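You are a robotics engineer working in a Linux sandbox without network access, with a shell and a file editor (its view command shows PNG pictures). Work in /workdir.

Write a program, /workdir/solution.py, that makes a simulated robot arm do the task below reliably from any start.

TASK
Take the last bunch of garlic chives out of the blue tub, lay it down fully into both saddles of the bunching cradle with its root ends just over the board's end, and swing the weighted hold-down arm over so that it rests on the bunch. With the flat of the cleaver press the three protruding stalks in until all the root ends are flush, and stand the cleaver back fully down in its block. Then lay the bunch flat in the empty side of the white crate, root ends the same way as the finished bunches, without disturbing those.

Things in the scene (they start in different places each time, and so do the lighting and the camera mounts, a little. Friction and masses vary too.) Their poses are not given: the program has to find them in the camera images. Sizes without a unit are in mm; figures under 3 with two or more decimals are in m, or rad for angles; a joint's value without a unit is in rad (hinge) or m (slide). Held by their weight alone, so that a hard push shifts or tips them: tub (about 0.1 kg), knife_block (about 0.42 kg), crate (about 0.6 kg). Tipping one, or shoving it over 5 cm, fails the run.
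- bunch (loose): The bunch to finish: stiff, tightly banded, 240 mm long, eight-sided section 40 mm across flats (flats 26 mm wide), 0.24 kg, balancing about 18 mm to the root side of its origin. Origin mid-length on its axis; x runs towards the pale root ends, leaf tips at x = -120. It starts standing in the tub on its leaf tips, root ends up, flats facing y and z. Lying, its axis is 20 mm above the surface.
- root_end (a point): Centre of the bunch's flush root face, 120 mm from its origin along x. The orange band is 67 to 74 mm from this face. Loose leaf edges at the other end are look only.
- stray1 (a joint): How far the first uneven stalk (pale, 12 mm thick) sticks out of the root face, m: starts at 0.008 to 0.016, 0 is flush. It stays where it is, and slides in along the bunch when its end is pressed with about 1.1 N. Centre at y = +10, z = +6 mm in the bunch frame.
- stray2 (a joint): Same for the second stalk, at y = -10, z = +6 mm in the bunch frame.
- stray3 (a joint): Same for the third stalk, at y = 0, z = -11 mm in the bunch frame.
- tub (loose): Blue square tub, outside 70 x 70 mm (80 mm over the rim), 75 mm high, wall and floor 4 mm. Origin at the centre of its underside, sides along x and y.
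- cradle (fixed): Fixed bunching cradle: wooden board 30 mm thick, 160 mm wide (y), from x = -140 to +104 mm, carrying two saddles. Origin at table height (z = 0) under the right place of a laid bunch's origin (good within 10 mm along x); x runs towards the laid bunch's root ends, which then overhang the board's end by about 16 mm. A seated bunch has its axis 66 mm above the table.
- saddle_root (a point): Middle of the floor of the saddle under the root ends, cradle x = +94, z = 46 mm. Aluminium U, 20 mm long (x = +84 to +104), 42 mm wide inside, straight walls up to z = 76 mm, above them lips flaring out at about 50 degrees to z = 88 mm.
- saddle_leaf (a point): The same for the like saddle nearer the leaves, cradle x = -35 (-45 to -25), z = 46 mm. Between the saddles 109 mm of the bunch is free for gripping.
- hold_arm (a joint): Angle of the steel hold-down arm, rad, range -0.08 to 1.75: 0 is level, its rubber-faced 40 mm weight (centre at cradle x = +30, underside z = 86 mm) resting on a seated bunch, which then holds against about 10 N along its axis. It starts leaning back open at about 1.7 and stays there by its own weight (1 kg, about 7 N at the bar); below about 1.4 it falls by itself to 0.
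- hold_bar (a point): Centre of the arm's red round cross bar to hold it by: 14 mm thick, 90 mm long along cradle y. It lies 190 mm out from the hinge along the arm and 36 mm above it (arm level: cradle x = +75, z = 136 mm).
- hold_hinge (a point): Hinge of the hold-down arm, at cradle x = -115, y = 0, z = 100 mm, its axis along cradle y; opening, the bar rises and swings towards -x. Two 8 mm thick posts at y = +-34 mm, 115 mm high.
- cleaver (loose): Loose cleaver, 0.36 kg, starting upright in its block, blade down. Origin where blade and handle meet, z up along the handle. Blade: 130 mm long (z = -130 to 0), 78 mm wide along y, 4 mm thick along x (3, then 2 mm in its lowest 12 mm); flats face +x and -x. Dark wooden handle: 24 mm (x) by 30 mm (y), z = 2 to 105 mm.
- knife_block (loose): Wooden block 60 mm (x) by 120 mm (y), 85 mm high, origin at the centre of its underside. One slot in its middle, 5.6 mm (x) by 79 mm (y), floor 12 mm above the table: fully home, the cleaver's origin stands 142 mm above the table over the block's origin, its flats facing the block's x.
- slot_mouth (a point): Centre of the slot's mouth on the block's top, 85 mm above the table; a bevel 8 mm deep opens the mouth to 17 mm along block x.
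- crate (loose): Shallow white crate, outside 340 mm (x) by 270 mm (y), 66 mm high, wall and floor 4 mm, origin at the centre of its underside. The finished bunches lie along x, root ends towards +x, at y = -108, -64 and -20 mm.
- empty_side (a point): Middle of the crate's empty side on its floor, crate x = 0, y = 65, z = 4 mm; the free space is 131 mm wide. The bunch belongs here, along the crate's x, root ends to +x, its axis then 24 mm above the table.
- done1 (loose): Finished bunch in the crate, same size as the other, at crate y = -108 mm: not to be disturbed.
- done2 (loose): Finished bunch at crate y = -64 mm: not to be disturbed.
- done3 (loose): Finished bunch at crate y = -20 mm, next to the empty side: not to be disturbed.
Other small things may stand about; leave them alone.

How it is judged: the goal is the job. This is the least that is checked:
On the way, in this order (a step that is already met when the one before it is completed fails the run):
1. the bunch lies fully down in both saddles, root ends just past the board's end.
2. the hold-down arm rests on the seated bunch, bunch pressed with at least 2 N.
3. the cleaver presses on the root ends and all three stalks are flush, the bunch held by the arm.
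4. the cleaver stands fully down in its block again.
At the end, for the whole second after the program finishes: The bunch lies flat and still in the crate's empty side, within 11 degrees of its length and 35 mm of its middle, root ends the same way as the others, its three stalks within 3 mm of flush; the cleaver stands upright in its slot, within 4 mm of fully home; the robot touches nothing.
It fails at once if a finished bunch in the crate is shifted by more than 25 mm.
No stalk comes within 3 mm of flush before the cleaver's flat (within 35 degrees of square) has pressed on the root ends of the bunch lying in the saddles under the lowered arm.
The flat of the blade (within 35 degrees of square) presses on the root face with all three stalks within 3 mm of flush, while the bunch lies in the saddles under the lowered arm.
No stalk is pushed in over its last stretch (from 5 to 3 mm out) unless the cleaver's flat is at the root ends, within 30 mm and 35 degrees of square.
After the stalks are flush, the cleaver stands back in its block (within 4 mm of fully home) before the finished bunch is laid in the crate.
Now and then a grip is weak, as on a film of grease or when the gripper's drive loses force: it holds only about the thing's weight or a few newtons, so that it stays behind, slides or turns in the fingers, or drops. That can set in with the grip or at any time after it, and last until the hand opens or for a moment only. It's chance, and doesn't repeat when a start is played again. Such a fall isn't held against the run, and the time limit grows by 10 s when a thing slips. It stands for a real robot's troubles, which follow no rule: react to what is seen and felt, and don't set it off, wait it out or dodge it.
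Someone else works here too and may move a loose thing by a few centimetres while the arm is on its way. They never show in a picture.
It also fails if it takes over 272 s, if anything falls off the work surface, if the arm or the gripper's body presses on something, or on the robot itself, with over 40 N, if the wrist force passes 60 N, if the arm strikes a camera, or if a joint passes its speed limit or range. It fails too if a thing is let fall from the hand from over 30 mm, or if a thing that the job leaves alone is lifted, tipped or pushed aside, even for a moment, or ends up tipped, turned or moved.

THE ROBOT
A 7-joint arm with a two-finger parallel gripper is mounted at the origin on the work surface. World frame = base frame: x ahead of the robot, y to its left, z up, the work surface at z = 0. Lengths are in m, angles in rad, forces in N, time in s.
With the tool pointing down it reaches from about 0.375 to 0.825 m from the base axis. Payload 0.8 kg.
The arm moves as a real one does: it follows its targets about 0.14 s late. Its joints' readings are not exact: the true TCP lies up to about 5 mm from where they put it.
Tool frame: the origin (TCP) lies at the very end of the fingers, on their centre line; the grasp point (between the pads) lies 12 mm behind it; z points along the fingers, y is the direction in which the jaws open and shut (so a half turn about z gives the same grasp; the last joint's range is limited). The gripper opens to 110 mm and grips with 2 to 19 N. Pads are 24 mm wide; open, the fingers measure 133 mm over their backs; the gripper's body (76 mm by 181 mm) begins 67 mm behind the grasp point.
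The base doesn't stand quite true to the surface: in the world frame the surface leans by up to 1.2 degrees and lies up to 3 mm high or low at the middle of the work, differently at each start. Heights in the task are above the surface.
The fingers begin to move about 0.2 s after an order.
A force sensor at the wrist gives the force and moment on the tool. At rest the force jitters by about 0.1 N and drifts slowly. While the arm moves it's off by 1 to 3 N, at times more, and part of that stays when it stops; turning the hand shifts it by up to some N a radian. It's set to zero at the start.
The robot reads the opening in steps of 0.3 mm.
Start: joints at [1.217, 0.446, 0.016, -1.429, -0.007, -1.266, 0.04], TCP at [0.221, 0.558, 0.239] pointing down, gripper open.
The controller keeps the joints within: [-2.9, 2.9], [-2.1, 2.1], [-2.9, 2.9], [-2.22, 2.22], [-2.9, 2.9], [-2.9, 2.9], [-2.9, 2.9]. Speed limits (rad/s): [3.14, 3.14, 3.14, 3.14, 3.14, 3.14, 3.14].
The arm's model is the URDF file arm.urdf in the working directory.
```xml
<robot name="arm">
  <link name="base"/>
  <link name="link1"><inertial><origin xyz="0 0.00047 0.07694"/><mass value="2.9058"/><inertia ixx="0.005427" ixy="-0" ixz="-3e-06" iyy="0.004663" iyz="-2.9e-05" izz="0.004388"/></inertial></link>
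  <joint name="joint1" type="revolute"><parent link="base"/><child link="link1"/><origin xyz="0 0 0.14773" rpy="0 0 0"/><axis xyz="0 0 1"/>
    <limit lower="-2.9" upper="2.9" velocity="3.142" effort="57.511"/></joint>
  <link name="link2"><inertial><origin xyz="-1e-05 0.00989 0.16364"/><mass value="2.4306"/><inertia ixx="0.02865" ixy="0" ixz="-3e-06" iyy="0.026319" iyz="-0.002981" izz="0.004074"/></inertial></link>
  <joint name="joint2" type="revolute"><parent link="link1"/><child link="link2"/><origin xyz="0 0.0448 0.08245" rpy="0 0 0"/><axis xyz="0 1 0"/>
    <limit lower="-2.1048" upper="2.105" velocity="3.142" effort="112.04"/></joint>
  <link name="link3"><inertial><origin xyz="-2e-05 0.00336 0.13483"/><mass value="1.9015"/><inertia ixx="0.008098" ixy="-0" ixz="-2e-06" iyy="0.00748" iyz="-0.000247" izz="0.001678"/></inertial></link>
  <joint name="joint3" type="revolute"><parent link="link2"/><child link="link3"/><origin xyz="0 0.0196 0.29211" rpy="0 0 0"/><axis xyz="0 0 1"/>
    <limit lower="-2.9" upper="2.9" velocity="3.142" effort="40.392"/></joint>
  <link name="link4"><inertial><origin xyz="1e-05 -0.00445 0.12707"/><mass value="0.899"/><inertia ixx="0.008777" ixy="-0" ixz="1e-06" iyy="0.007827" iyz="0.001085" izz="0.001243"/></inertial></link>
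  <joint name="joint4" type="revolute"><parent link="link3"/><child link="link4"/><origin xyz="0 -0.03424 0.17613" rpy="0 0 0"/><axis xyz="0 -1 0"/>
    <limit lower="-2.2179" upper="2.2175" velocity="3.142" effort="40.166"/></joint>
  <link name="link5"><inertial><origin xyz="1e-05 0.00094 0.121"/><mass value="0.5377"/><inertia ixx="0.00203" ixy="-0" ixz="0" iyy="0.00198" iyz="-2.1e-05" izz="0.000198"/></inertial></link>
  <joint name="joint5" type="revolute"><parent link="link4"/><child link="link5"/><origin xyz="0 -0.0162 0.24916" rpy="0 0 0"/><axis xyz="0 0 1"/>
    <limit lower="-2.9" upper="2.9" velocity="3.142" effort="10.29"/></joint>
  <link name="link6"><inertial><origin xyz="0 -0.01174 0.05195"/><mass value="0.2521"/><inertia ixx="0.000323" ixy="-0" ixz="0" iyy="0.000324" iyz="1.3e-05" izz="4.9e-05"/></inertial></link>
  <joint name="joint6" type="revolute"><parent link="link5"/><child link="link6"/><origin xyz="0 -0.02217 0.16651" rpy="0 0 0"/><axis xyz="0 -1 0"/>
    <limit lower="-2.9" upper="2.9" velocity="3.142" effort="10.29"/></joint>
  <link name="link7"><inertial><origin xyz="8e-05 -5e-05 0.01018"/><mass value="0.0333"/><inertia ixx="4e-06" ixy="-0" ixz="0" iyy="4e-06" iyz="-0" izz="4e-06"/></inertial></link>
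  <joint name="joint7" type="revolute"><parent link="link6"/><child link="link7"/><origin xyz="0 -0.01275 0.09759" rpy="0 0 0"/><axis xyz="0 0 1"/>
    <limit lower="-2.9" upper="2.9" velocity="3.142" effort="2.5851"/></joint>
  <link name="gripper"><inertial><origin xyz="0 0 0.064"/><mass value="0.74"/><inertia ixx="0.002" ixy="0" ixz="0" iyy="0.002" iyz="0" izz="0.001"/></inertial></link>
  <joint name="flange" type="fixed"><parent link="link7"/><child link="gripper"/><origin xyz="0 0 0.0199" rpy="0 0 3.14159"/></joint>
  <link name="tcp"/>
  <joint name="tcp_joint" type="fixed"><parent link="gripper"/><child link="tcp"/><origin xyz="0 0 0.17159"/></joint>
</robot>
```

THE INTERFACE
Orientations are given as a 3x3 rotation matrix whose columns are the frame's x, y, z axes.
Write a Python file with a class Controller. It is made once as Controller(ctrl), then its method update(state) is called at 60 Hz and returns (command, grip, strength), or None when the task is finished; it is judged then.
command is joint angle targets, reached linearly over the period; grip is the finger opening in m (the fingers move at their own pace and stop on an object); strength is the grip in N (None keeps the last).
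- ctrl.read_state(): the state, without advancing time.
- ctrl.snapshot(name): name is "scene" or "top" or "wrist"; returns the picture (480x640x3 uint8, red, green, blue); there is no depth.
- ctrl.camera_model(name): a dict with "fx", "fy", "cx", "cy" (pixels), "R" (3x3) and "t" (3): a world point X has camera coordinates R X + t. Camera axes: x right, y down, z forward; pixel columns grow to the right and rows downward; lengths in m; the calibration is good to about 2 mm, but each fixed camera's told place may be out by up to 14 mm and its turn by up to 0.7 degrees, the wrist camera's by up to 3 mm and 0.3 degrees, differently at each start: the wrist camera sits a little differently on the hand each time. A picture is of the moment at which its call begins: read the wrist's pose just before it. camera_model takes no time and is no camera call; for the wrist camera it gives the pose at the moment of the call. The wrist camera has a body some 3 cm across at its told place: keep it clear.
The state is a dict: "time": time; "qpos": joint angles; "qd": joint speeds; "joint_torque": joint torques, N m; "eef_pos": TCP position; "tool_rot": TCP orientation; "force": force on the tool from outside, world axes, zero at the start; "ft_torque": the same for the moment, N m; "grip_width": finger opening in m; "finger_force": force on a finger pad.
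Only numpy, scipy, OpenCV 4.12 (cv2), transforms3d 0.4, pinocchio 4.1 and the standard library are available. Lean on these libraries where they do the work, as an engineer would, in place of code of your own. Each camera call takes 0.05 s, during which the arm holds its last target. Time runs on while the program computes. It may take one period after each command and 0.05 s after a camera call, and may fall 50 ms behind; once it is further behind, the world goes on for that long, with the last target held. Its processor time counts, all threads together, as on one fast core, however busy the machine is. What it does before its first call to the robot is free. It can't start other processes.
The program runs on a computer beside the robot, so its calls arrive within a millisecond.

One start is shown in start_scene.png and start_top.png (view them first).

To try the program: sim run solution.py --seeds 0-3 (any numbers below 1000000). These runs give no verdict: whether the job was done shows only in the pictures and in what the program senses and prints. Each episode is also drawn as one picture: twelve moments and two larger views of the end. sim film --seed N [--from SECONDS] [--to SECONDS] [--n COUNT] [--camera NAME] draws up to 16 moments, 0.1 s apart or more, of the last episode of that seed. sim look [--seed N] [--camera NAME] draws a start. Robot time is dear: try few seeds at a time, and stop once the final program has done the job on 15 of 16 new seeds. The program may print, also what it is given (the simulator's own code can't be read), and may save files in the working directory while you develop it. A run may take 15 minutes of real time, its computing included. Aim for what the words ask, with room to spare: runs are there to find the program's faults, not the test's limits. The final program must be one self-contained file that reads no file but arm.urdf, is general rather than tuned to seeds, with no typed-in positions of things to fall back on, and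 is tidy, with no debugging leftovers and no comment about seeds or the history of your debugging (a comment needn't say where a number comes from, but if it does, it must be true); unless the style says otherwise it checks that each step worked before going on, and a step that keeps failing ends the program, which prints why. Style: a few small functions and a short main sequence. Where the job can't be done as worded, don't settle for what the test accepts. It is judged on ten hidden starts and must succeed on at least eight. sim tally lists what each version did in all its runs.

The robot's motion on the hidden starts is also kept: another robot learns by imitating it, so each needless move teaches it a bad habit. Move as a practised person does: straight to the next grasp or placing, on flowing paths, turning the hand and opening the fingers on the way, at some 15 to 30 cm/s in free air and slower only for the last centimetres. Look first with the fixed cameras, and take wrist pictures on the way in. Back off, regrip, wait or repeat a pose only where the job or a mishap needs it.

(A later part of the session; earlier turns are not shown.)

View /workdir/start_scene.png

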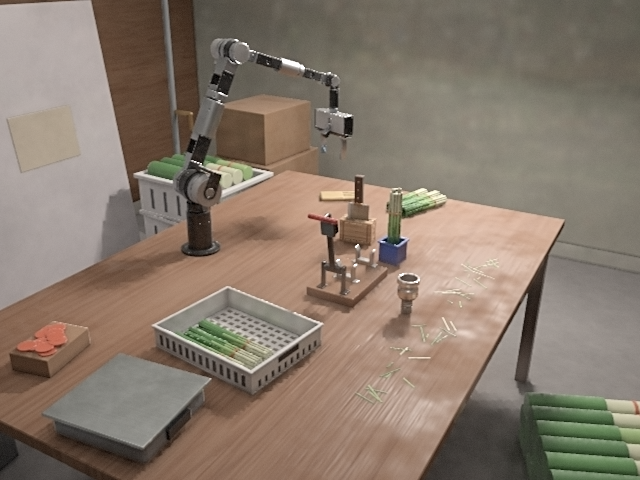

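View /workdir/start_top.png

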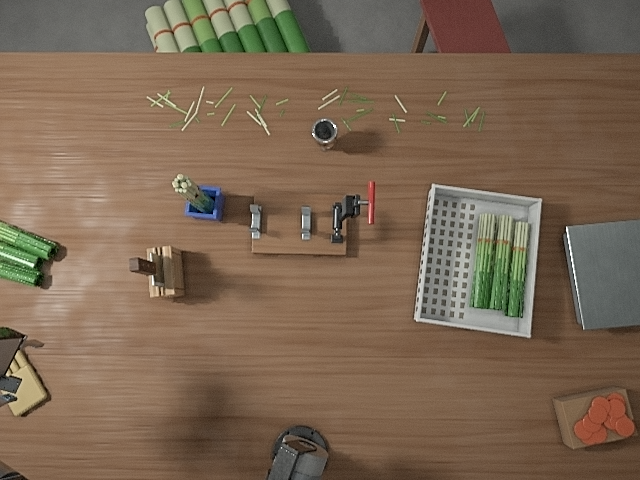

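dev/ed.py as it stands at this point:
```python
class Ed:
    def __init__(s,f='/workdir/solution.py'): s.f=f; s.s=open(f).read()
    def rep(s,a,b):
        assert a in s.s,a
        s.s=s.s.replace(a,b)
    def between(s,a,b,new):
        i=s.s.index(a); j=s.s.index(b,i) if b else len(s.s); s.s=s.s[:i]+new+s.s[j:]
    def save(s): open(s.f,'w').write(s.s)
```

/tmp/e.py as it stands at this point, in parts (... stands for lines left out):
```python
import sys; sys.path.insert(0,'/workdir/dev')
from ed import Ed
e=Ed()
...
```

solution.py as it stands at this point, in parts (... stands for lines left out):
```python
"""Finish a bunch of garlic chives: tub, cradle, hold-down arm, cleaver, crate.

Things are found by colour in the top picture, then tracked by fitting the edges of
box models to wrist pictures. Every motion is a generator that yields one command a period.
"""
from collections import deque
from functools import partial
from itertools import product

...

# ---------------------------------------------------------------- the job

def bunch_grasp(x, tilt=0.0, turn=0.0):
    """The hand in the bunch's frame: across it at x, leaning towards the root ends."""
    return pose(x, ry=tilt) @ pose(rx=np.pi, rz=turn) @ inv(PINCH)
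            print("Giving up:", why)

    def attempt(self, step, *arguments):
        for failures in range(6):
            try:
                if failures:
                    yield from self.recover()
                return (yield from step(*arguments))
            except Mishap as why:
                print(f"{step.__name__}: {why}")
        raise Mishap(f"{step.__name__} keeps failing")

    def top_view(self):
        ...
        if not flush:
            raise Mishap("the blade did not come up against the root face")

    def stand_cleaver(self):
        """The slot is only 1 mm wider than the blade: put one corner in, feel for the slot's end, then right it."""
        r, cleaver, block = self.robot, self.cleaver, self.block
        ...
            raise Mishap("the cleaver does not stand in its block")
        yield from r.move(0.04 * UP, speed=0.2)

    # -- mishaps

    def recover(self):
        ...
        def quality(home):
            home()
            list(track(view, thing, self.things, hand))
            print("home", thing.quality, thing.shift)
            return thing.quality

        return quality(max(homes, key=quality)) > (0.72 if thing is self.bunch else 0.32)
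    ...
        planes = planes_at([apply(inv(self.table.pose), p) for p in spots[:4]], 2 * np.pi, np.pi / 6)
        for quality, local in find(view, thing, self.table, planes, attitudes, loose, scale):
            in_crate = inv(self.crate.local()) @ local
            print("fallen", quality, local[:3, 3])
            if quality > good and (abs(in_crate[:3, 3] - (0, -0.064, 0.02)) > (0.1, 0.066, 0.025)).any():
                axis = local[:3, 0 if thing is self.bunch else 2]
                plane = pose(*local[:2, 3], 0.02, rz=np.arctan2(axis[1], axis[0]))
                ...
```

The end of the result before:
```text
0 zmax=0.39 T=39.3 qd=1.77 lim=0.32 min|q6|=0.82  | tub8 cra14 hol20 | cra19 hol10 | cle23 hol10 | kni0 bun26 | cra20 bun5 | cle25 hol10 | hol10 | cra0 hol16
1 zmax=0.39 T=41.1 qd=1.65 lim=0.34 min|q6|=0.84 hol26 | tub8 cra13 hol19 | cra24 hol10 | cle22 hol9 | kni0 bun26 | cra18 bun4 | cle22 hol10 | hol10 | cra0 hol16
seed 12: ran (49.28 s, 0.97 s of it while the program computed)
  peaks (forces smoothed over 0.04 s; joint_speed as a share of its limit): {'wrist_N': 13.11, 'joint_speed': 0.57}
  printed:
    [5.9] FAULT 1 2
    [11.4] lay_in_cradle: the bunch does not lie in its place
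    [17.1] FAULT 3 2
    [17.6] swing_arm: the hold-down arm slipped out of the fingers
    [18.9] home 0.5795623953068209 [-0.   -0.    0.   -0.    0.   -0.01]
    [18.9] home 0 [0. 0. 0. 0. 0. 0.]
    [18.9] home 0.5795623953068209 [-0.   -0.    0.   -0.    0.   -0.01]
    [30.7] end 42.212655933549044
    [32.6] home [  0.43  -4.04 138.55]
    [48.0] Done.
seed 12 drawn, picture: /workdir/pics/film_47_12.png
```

```bash
cd /workdir && cp solution.py dev/v2.py && cat > /tmp/e.py <<'EOF'
import sys; sys.path.insert(0,'/workdir/dev')
from ed import Ed
e=Ed()
e.between('"""Finish a bunch','from collections','''"""Finish a bunch of garlic chives: tub, cradle, hold-down arm, cleaver, crate.

Things are found in the top picture, then tracked by fitting simple models to wrist pictures
taken on the way. Every motion is a generator that yields one command a period.
The main sequence is Controller.main.
"""
''')
e.rep('''            print("home", thing.quality, thing.shift)
''','')
e.rep('''            print("fallen", quality, local[:3, 3])
''','')
e.between('''    def stand_cleaver''','''    # -- mishaps''','''    def slot_poses(self):
        """The hand pose for the blade's far corner at y along the slot and height z (mm), at some lean;
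        and a function that tells that corner's y."""
        r, block = self.robot, self.block
        side = np.sign(block.pose[:3, 1] @ block.pose[:3, 3])

        def effort(flip):
            T = self.hand_for(block, flip @ IN_BLOCK)
            return norm(to_coords(T)[3:] - r.target[3:]) + 9 * r.strain(T)

        from_corner = pose(0, -side * 39 * MM, 130 * MM) @ min((EYE, pose(rz=np.pi)), key=effort)
        return (lambda y, z, lean=0: self.hand_for(block, pose(0, side * y * MM, z * MM, -side * lean) @ from_corner),
                lambda: side * (self.held_in(block) @ inv(from_corner))[1, 3] / MM)

    def enter_slot(self, at, corner):
        """The slot is only 1 mm wider than the blade: put one corner in, feel for the slot's end, then right it."""
        r, (x, y, z) = self.robot, self.block.pose[:3, :3].T
        blocked = lambda: r.pushed(z) > 6
        at_end = lambda: abs(r.wrench[3:] @ x) > 0.3 or blocked()
        r.tare()
        if (yield from r.go(at(31, 78.5, LEAN), speed=0.04, until=blocked, soft=lambda: [x])):
            raise Mishap("the blade's corner missed the slot")
        yield from r.go(at(47, 78.5, LEAN), speed=0.02, until=at_end, linger=0.2)
        end = corner() + 1.5
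        upright = at(end, 78, LEAN / 2), at(end + 0.5, 76), at(end + 0.5, 66)
        if not ((yield from r.go(*upright, speed=0.06, until=blocked, soft=lambda: [x]))
                or (yield from r.go(at(end, 20), until=blocked, soft=lambda: [x, y]))):
            yield from r.go(at(end, 0), speed=TOUCH, until=blocked, soft=lambda: [x, y], linger=0.4)
        if (self.held_in(self.block) - IN_BLOCK)[2, 3] > 7 * MM:
            raise Mishap("the blade does not go down into the slot")

    def stand_cleaver(self):
        r, cleaver, block = self.robot, self.cleaver, self.block
        if cleaver.base is block:
            return
        if r.held is not cleaver:
            yield from self.take_fallen_cleaver()
        at, corner = self.slot_poses()
        r.watch(cleaver, block)
        yield from r.fly(lambda: at(31, 108, LEAN), 0.12 * UP, 0.04 * UP)
        yield from r.home_in(lambda: at(31, 94, LEAN), 0.05)
        r.watch()
        if not block.seen:
            raise Mishap("the knife block was not seen")
        yield from self.enter_slot(at, corner)
        yield from r.release(OPEN)
        self.set_cleaver_home()
        cleaver.lost = not (yield from r.look(block, cleaver))
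        if cleaver.lost:
            raise Mishap("the cleaver does not stand in its block")
        yield from r.move(0.04 * UP, speed=0.2)

''')
e.rep('''def bunch_grasp(''','''LEAN = 0.16  # of the cleaver while its first corner enters the slot


def bunch_grasp(''')
e.rep('''        for failures in range(6):
            try:''','''        """Do a step, putting things right and trying again after a mishap."""
        for failures in range(6):
            try:''')
e.rep('''                print(f"{step.__name__}: {why}")
        raise Mishap(f"{step.__name__} keeps failing")''','''                last = f"{step.__name__}: {why}"
                print(last)
        raise Mishap(f"six tries failed, the last in {last}")''')
e.save()
EOF
python3 /tmp/e.py; awk 'length>120{print FILENAME": "FNR": "length}' solution.py; python3 -m pyflakes solution.py 2>&1 | head; sed -n '/^# -* the job/,$p' solution.py
```

```text
solution.py: 174: 121
solution.py: 175: 123
solution.py: 544: 122
solution.py: 603: 122
# ---------------------------------------------------------------- the job

LEAN = 0.16  # of the cleaver while its first corner enters the slot


def bunch_grasp(x, tilt=0.0, turn=0.0):
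    """The hand in the bunch's frame: across it at x, leaning towards the root ends."""
    return pose(x, ry=tilt) @ pose(rx=np.pi, rz=turn) @ inv(PINCH)


def inward(T):
    """The y axis of T, or its opposite, whichever points towards the robot."""
    return -T[:3, 1] * np.sign(T[:3, 1] @ T[:3, 3])


def level(T):
    """The place and heading of T, flat on its base."""
    return pose(*T[:2, 3], rz=np.arctan2(T[1, 0], T[0, 0]))


class Controller:
    def __init__(self, ctrl):
        self.things = [Thing("tub", TUB), Thing("cradle", CRADLE), Thing("knife block", BLOCK), Thing("crate", CRATE),
                       Thing("bunch", BUNCH), Thing("cleaver", CLEAVER), Thing("hold-down arm", HOLD_ARM)]
        self.tub, self.cradle, self.block, self.crate, self.bunch, self.cleaver, self.arm = self.things
        self.table = Frame()  # from where the top camera puts things to where the hand finds them
        self.ctrl, self.robot, self.job = ctrl, Robot(ctrl, self.things), self.main()

    def update(self, state):
        self.robot.state = state
        return next(self.job, None)

    def main(self):
        try:
            self.find_things()
            yield from self.attempt(self.lay_in_cradle)
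            yield from self.attempt(self.swing_arm, 0)
            yield from self.attempt(self.press_stalks)
            yield from self.attempt(self.stand_cleaver)
            yield from self.attempt(self.swing_arm, ARM_OPEN)
            yield from self.attempt(self.lay_in_crate)
            print("Done.")
        except Mishap as why:
            print("Giving up:", why)

    def attempt(self, step, *arguments):
        """Do a step, putting things right and trying again after a mishap."""
        for failures in range(6):
            try:
                if failures:
                    yield from self.recover()
                return (yield from step(*arguments))
            except Mishap as why:
                last = f"{step.__name__}: {why}"
                print(last)
        raise Mishap(f"six tries failed, the last in {last}")

    def top_view(self):
        return View(self.ctrl.snapshot("top"), self.ctrl.camera_model("top"), inv(self.table.pose))

    def find_things(self):
        self.robot.calibrate()
        tub, self.surveyed, block, crate = survey(self.top_view())
        self.tub.put(Frame(), tub, LOOSE * (1, 1, 2, 1, 1, 1))
        self.cradle.put(Frame(), self.surveyed, LOOSE * (1, 1, 1.5, 1.5, 1.5, 0.3))
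        self.block.put(self.table, block, LOOSE)
        self.crate.put(self.table, crate, LOOSE)
        self.bunch.put(self.tub, IN_TUB, BUNCH_STANDING)
        self.set_cleaver_home()
        self.set_arm(ARM_OPEN)

    def set_cleaver_home(self):
        self.cleaver.put(self.block, IN_BLOCK, SLOTTED, pose(z=50 * MM))

    def set_arm(self, angle):
        self.arm_angle = angle
        self.arm.put(self.cradle, HINGE @ pose(ry=-angle), HINGED, HINGE @ pose(rx=np.pi / 2))

    def hand_for(self, base, local):
        """The hand pose that brings the held thing to `local` on the base."""
        return base.pose @ local @ inv(self.robot.held.local())

    def held_in(self, base):
        """The pose of the held thing on a base."""
        return inv(base.pose) @ self.robot.pose @ self.robot.held.local()

    def take(self, thing, grasp, width, leave, arrive):
        """Fly to a grasp (a hand pose in the thing's frame) while watching the thing, and close on it."""
        r = self.robot
        watched = [t for t in (thing.base, thing) if isinstance(t, Thing)]
        r.watch(*watched)
        if thing.base is self.table:  # it fell, and may lie among other things
            yield from r.fly(lambda: pose(z=0.07) @ thing.pose @ grasp, leave, arrive, width + 0.022)
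            yield from r.home_in(lambda: thing.pose @ grasp, 0.04, hard=12)
        else:
            yield from r.fly(lambda: thing.pose @ grasp, leave, arrive, width + 0.05)
        aimed, seen, r.opening = thing.pose, any(t.seen for t in watched), 0
        thing.lost = not ((yield from r.look(*watched)) or seen)  # the fingers are slow enough for a last look
        if thing.lost or norm((thing.pose - aimed)[:3, 3]) > 9 * MM:
            raise Mishap(f"the {thing.name} is not where it was")
        r.tare()
        yield from r.close(thing, width)
        self.holder = thing.base, thing.local(), thing.play, thing.plane
        if thing is self.bunch:
            thing.put(r.hand, inv(grasp), BUNCH_HELD, inv(grasp) @ pose(*(grasp @ PINCH)[:3, 3], rx=np.pi / 2))
        else:
            thing.put(r.hand, inv(grasp), HELD, PINCH @ pose(rx=np.pi / 2))
        r.watch(thing)

    # -- the bunch

    def take_from_tub(self):
        """Grasp the standing bunch from the side, so that the hand is nearly upright once it lies."""
        r, bunch = self.robot, self.bunch
        crowding = r.crowding(0.09)

        def cost(option):
            T = bunch.pose @ pose(rx=option[0]) @ bunch_grasp(18 * MM, option[1])
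            there = self.cradle.pose @ pose(0.024, 0, 0.1) @ bunch_grasp(18 * MM, option[1])
            return (crowding([pose(*0.06 * UP - 0.04 * T[:3, 2]) @ T, T, there]) + 3 * r.strain(T)
                    + norm((to_coords(T) - to_coords(there))[3:]))

        roll, tilt = min(product(np.arange(4) * np.pi / 2, (0.48, 0.35)), key=cost)
        bunch.model, grasp = bunch.model @ pose(rx=roll), bunch_grasp(18 * MM, tilt)
        yield from self.take(bunch, grasp, 40 * MM, 0.03 * UP, 0.05 * UP - 0.07 * (bunch.pose @ grasp)[:3, 2])
        if self.cradle.play is not FIXED and norm(self.tub.shift[:2]) < 35 * MM:
            self.table.pose, self.cradle.shift[:3] = pose(*self.tub.shift[:3]), self.tub.shift[:3]
        yield from r.move(0.06 * UP, speed=0.15)

    def take_lying_bunch(self):
        r, bunch = self.robot, self.bunch
        crowding = r.crowding(0.07)

        def cost(option):
            T = bunch.pose @ bunch_grasp(option[0], 0, option[1])
            return crowding([T]) + 3 * r.strain(T) + abs(option[0] - 18 * MM) * 30 + option[1] / 2.5

        x, turn = min(product((18 * MM, 0, 38 * MM), (0, np.pi)), key=cost)
        grasp = bunch_grasp(x, 0, turn)
        yield from self.take(bunch, grasp, 40 * MM, 0.05 * UP + 0.06 * self.cradle.pose[:3, 0], 0.12 * UP)

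    def take_bunch(self):
        """Have the bunch in hand, clear of whatever held it, and square enough in the fingers to be laid."""
        r, bunch, (x, y, z) = self.robot, self.bunch, self.cradle.pose[:3, :3].T
        if r.held is bunch:
            yield from self.set_bunch_aside()
        base, out = bunch.base, max(0, 23 * MM - bunch.local()[0, 3]) * x
        if base is self.tub:
            yield from self.take_from_tub()
        else:
            yield from self.take_lying_bunch()
            if base is self.cradle:  # its leaf tips lie under the hinge
                yield from r.move(out + MM * z, out + 3 * MM * z, out + 0.04 * z, soft=lambda: [y])
            else:
                yield from r.move(0.04 * UP)
        if r.width > 42 * MM:
            raise Mishap("the bunch is held by its corners")

    def bring_bunch(self, base, place, height, leave, arrive, tilts=(-0.35, 0.1)):
        """Carry the bunch to `height` over a place, looking at both on the way.

        If it has turned in the fingers, the hand tilts to make up for part; the rest turns back on touching down.
        """
        r, bunch = self.robot, self.bunch
        made_up = lambda: np.r_[bunch.shift[:5], np.clip(bunch.shift[5], *tilts)]
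        at = lambda z: base.pose @ pose(z=z) @ place @ inv(bunch.local(made_up()))
        droop = lambda: 0.13 * abs(np.sin(bunch.shift[5] - made_up()[5]))
        r.watch(bunch, base)
        yield from r.fly(lambda: at(height + 0.015 + droop()), leave, arrive)
        yield from r.home_in(lambda: at(height + droop()), 0.05)
        r.watch()
        if not base.seen:
            raise Mishap(f"the {base.name} was not seen")
        bunch.shift = made_up()

    def touch_down(self, base, place):
        """Lower the bunch until it is felt to lie at its place; brushing past things higher up is allowed."""
        r, (_, y, z) = self.robot, base.pose[:3, :3].T
        at = lambda height: self.hand_for(base, pose(z=height) @ place)
        height = lambda: (self.held_in(base) - place)[2, 3]
        down = lambda: r.pushed(z) > (4 if height() < 8 * MM else 14)
        r.tare()
        if not (yield from r.go(at(9 * MM), speed=0.06, until=down, soft=lambda: [y])):
            yield from r.go(at(-12 * MM), speed=TOUCH, until=down, soft=lambda: [y], linger=0.4)
        if height() > 11 * MM:
            raise Mishap("the bunch does not go all the way down")

    def let_lie(self, base, floor):
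        """Let go of the bunch on a flat floor, and rise."""
        lying = level(self.held_in(base))
        yield from self.robot.release(0.07)
        self.bunch.put(base, lying @ pose(z=floor + 20 * MM), BUNCH_LYING, lying)
        yield from self.robot.move(0.1 * UP, speed=0.2)

    def set_bunch_aside(self):
        """Lay the held bunch on the table between the cradle and the robot, to take it afresh."""
        r, cradle = self.robot, self.cradle
        side, crowding = inward(cradle.pose) @ cradle.pose[:3, 1], r.crowding(r.width)
        roll = 0.35 if r.width > 44 * MM else 0  # off its corners, onto a flat
        place = min((pose(x, side * 0.14, 20 * MM, rx=roll) for x in (0, -0.05, 0.05)),
                    key=lambda place: crowding([self.hand_for(cradle, place)]))
        yield from self.bring_bunch(cradle, place, 0.02, 0.03 * UP, 0.08 * UP, tilts=(-1.1, 0.3))
        yield from self.touch_down(cradle, place)
        yield from self.let_lie(self.table, self.held_in(self.table)[2, 3] - 20 * MM)

    def lower_into_saddles(self):
        """Come in from the robot's side, where the bunch does not hide the saddles, and lower it clear of the hinge."""
        cradle, place = self.cradle, pose(24 * MM) @ IN_CRADLE
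        yield from self.bring_bunch(cradle, place, 0.04, 0.06 * UP, 0.08 * UP + 0.14 * inward(cradle.pose))
        cradle.play, self.table.pose = FIXED, cradle.pose @ inv(self.surveyed)
        if not -12 * MM < apply(inv(self.bunch.local()), PINCH[:3, 3])[0] < 36 * MM:
            raise Mishap("the bunch slid too far in the fingers")
        yield from self.touch_down(cradle, place)

    def lay_in_cradle(self):
        r, bunch, cradle = self.robot, self.bunch, self.cradle
        if bunch.base is cradle:
            yield from self.take_lying_bunch()
        else:
            yield from self.take_bunch()
            yield from self.lower_into_saddles()
        x, y, z = cradle.pose[:3, :3].T
        r.taken_at = None
        yield from r.move((2 * MM - self.held_in(cradle)[0, 3]) * x, speed=0.05, soft=lambda: [y, z], linger=0.15)
        yield from r.release(OPEN)
        bunch.put(cradle, IN_CRADLE, BUNCH_SEATED)
        bunch.lost = not (yield from r.look(bunch)) or bunch.quality < 0.72
        if bunch.lost or abs(bunch.local()[0, 3]) > 7 * MM:
            raise Mishap("the bunch does not lie in its place")

    def lies_in_crate(self):
        T = inv(self.crate.pose @ IN_CRATE) @ self.bunch.pose
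        return norm(T[:2, 3]) < 22 * MM and abs(T[2, 3]) < 12 * MM and T[0, 0] > np.cos(0.11)

    def lay_in_crate(self):
        r, bunch, crate, cradle = self.robot, self.bunch, self.crate, self.cradle
        if not r.held and self.lies_in_crate():
            return
        yield from self.take_bunch()
        leave = 0.06 * UP + 0.015 * cradle.pose[:3, 0] + 0.05 * inward(cradle.pose)
        yield from self.bring_bunch(crate, IN_CRATE, 0.012, leave, 0.14 * UP)
        yield from self.touch_down(crate, IN_CRATE)
        yield from self.let_lie(crate, 4 * MM)
        yield from r.wait(0.3)
        bunch.lost = not (yield from r.look(crate, bunch))
        if bunch.lost or not self.lies_in_crate():
            raise Mishap("the bunch does not lie right in the crate")

    # -- the hold-down arm

    def swing_arm(self, goal):
        """Pinch the cross bar by its ends, so that it can turn between the pads, and lead it round the hinge."""
        r, arm, cradle = self.robot, self.arm, self.cradle
        if self.arm_angle == goal:
            return
        at = lambda local: cradle.pose @ pose(*apply(local, BAR), rx=np.pi) @ inv(PINCH)
        r.watch(cradle, arm)
        yield from r.fly(lambda: at(arm.local()), 0.07 * UP, 0.08 * UP, OPEN)
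        r.watch()
        yield from r.wait(0.1)
        r.tare()
        yield from r.close(arm, 90 * MM)
        hinge, end = cradle.pose @ HINGE, np.clip(goal, -0.005, ARM_OPEN - 0.015)
        arc = [at(HINGE @ pose(ry=-a)) for a in np.linspace(self.arm_angle, end, 14)[1:]]
        yield from r.go(*arc, speed=0.2, ease=0.03, linger=0.2,
                        soft=lambda: [hinge[:3, 1], unit((r.pose @ PINCH - hinge)[:3, 3])])
        yield from r.release(OPEN)
        self.set_arm(goal)
        arm.lost = not (yield from r.look(cradle, arm)) or abs(arm.shift[5]) > 0.04
        if arm.lost:
            raise Mishap("the hold-down arm did not come to rest")

    # -- the cleaver

    def take_from_block(self):
        """Grasp the handle low by its flat sides, where it resists the pressing best, and draw the blade out."""
        r, cleaver = self.robot, self.cleaver
        grasp = max((pose(z=46 * MM, rx=np.pi, rz=a) @ inv(PINCH) for a in (-np.pi / 2, np.pi / 2)),
                    key=lambda g: (cleaver.pose @ g)[:2, 0] @ cleaver.pose[:2, 3])
        yield from self.take(cleaver, grasp, 24 * MM, 0.07 * UP, 0.13 * UP)
        x, y, z = self.block.pose[:3, :3].T
        yield from r.move(0.075 * z, speed=0.13, soft=lambda: [x, y])

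    def take_fallen_cleaver(self):
        """Pinch the handle lightly and raise it over the blade's edge, so that the cleaver swings upright."""
        r, cleaver = self.robot, self.cleaver
        lean = np.arctan2(cleaver.pose[2, 0], cleaver.pose[2, 2])
        crowding = r.crowding(0.052)
        at = lambda z, turn, lean: pose(z=z, ry=lean) @ pose(z=3 * MM, rx=np.pi, rz=turn) @ inv(PINCH)

        def cost(option):
            T = cleaver.pose @ at(*option, lean)
            return crowding([T]) + 3 * r.strain(T) + 10 * option[0]

        z, turn = min(product((0.05, 0.07, 0.09), (0, np.pi)), key=cost)
        grasp = at(z, turn, lean)
        r.strength = 7
        yield from self.take(cleaver, grasp, 30 * MM, 0.03 * UP, 0.1 * UP)
        r.watch()
        r.taken_at, edge = None, r.pose @ cleaver.local() @ pose(z=-130 * MM)
        handle = [(edge @ pose(ry=a) @ pose(z=0.13 + z))[:3, 3] for a in np.linspace(0, lean, 7)]
        yield from r.move(*[p - handle[0] for p in handle[1:]], speed=0.12, linger=0.3)
        r.strength = STRONG
        cleaver.put(r.hand, inv(at(z, turn, 0)), HELD * (3, 1, 1, 2, 2, 2), PINCH @ pose(rx=np.pi / 2))
        yield from r.move(0.04 * UP, linger=0.3)
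        yield from r.look(cleaver)

    def press_stalks(self):
        r, cleaver, cradle = self.robot, self.cleaver, self.cradle
        if cleaver.base is not self.block:
            yield from self.stand_cleaver()
        yield from self.take_from_block()
        root = self.bunch.local()[0, 3] + 122 * MM  # where the blade's middle is when its flat is on the root face
        at = lambda gap: self.hand_for(cradle, pose(root + gap * MM, 0, 142 * MM))
        r.watch(cleaver, cradle)
        yield from r.fly(lambda: at(26), 0.04 * UP, 0.12 * UP)
        yield from r.home_in(lambda: at(20), TOUCH)
        if r.grip_is_poor():
            raise Mishap("the grip on the cleaver is too poor to press with")
        r.watch()
        r.tare()
        x, y, _ = cradle.pose[:3, :3].T
        lever = r.pose[2, 3] - self.bunch.pose[2, 3] + SENSOR  # the moment shows the push more cleanly than the force
        firm = yield from r.go(at(-9), speed=0.016, until=lambda: -r.wrench[3:] @ y / lever > 5.2, linger=0.4)
        short = self.held_in(cradle)[0, 3] - root
        flush = firm and short < 6 * MM  # the three stalks together resist only 3.3 N
        yield from r.move(0.012 * x, speed=0.06, linger=0 if flush else 0.4)
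        if firm:
            self.bunch.shift[0] += short
        if not flush:
            raise Mishap("the blade did not come up against the root face")

    def slot_poses(self):
        """The hand pose for the blade's far corner at y along the slot and height z (mm), at some lean;
        and a function that tells that corner's y."""
        r, block = self.robot, self.block
        side = np.sign(block.pose[:3, 1] @ block.pose[:3, 3])

        def effort(flip):
            T = self.hand_for(block, flip @ IN_BLOCK)
            return norm(to_coords(T)[3:] - r.target[3:]) + 9 * r.strain(T)

        from_corner = pose(0, -side * 39 * MM, 130 * MM) @ min((EYE, pose(rz=np.pi)), key=effort)
        return (lambda y, z, lean=0: self.hand_for(block, pose(0, side * y * MM, z * MM, -side * lean) @ from_corner),
                lambda: side * (self.held_in(block) @ inv(from_corner))[1, 3] / MM)

    def enter_slot(self, at, corner):
        """The slot is only 1 mm wider than the blade: put one corner in, feel for the slot's end, then right it."""
        r, (x, y, z) = self.robot, self.block.pose[:3, :3].T
        blocked = lambda: r.pushed(z) > 6
        at_end = lambda: abs(r.wrench[3:] @ x) > 0.3 or blocked()
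        r.tare()
        if (yield from r.go(at(31, 78.5, LEAN), speed=0.04, until=blocked, soft=lambda: [x])):
            raise Mishap("the blade's corner missed the slot")
        yield from r.go(at(47, 78.5, LEAN), speed=0.02, until=at_end, linger=0.2)
        end = corner() + 1.5
        upright = at(end, 78, LEAN / 2), at(end + 0.5, 76), at(end + 0.5, 66)
        if not ((yield from r.go(*upright, speed=0.06, until=blocked, soft=lambda: [x]))
                or (yield from r.go(at(end, 20), until=blocked, soft=lambda: [x, y]))):
            yield from r.go(at(end, 0), speed=TOUCH, until=blocked, soft=lambda: [x, y], linger=0.4)
        if (self.held_in(self.block) - IN_BLOCK)[2, 3] > 7 * MM:
            raise Mishap("the blade does not go down into the slot")

    def stand_cleaver(self):
        r, cleaver, block = self.robot, self.cleaver, self.block
        if cleaver.base is block:
            return
        if r.held is not cleaver:
            yield from self.take_fallen_cleaver()
        at, corner = self.slot_poses()
        r.watch(cleaver, block)
        yield from r.fly(lambda: at(31, 108, LEAN), 0.12 * UP, 0.04 * UP)
        yield from r.home_in(lambda: at(31, 94, LEAN), 0.05)
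        r.watch()
        if not block.seen:
            raise Mishap("the knife block was not seen")
        yield from self.enter_slot(at, corner)
        yield from r.release(OPEN)
        self.set_cleaver_home()
        cleaver.lost = not (yield from r.look(block, cleaver))
        if cleaver.lost:
            raise Mishap("the cleaver does not stand in its block")
        yield from r.move(0.04 * UP, speed=0.2)

    # -- mishaps

    def recover(self):
        """Put back what is barely taken, back off with what is still held, and look for what is lost."""
        r = self.robot
        r.halt()
        r.watch()
        thing, taken_at, r.taken_at = r.held, r.taken_at, None
        if norm(r.wrench[:3]) > 12:
            yield from r.move(0.01 * unit(r.wrench[:3]), linger=0.2)
        if thing and (taken_at is not None or thing is self.arm):
            if taken_at is not None:
                back = (taken_at - r.pose)[:3, 3] * (1 if thing is self.arm else UP)
                yield from r.move(back, until=lambda: r.pushed(UP) > 8, linger=0.2)
            yield from r.release(min(OPEN, r.width + 0.03))
            if thing is not self.arm:
                thing.put(*self.holder)
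            thing.lost = not (yield from r.look(thing))
        elif thing:
            yield from r.move(0.08 * UP)
        else:
            yield from r.release(max(r.opening, 0.08, min(OPEN, r.width + 0.04)))
        for thing in self.things:
            if thing.lost:
                yield from self.find_again(thing)
                thing.lost = False

    def at_home(self, thing):
        """Look for a lost thing in its usual places, and leave it in the likeliest."""
        r = self.robot
        homes = {self.arm: [partial(self.set_arm, angle) for angle in (0, ARM_OPEN)],
                 self.cleaver: [self.set_cleaver_home],
                 self.bunch: [partial(thing.put, self.tub, IN_TUB, BUNCH_STANDING),
                              partial(thing.put, self.cradle, IN_CRADLE, BUNCH_SEATED)]}[thing]
        yield from r.wait(0.4)
        yield from r.look(self.tub, self.block, self.crate)
        view = r.view()
        hand = view.blockers

        def quality(home):
            home()
            list(track(view, thing, self.things, hand))
            return thing.quality

        return quality(max(homes, key=quality)) > (0.72 if thing is self.bunch else 0.32)

    def find_again(self, thing):
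        """Find a lost thing in a usual place; failing that, rise and look down for it."""
        r = self.robot
        if (yield from self.at_home(thing)):
            return
        over = r.target * (1, 1, 0, 0, 0, 1) + (0, 0, 0.36, 0, 0, 0.7 * (r.target[2] > 0.35))
        if thing is self.arm:
            over = to_coords(self.cradle.pose @ pose(-0.09, 0, 0.36, rx=np.pi))
        over[:2] = unit(over[:2]) * np.clip(norm(over[:2]), 0.48, 0.66)
        yield from r.fly(lambda: from_coords(over), 0.08 * UP - 0.04 * r.pose[:3, 2], 0 * UP, OPEN)
        if (yield from self.at_home(thing)):
            return
        if thing is self.arm or not (self.lies_about(thing, r.view(), 3) or self.lies_about(thing, self.top_view(), 1)):
            raise Mishap(f"the {thing.name} is nowhere to be seen")

    def lies_about(self, thing, view, scale):
        """Look for the fallen bunch or cleaver in one picture, leaving out the finished bunches."""
        if thing is self.bunch:
            spots, good, loose = blobs(view, view.bunch_maps()[1] - 0.7, 0.04), 0.7, BUNCH_LYING
            attitudes = [pose(0.035, 0, 0.02)]
        else:
            spots, good, loose = blade_spots(view, scale), 0.52, FALLEN
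            attitudes = [pose(z=0.002 + 0.065 * np.sin(a), ry=np.pi / 2 - a) @ pose(z=0.065) for a in (0.07, 0.3, 0.6)]
        planes = planes_at([apply(inv(self.table.pose), p) for p in spots[:4]], 2 * np.pi, np.pi / 6)
        for quality, local in find(view, thing, self.table, planes, attitudes, loose, scale):
            in_crate = inv(self.crate.local()) @ local
            if quality > good and (abs(in_crate[:3, 3] - (0, -0.064, 0.02)) > (0.1, 0.066, 0.025)).any():
                axis = local[:3, 0 if thing is self.bunch else 2]
                plane = pose(*local[:2, 3], 0.02, rz=np.arctan2(axis[1], axis[0]))
                if thing is self.bunch:
                    thing.put(self.table, plane, loose, plane)
                    thing.shift[2:5] = local[2, 3] - 0.02, 0, -np.arcsin(axis[2])
                else:
                    thing.put(self.table, local, loose, plane)
                return True
        return False
```

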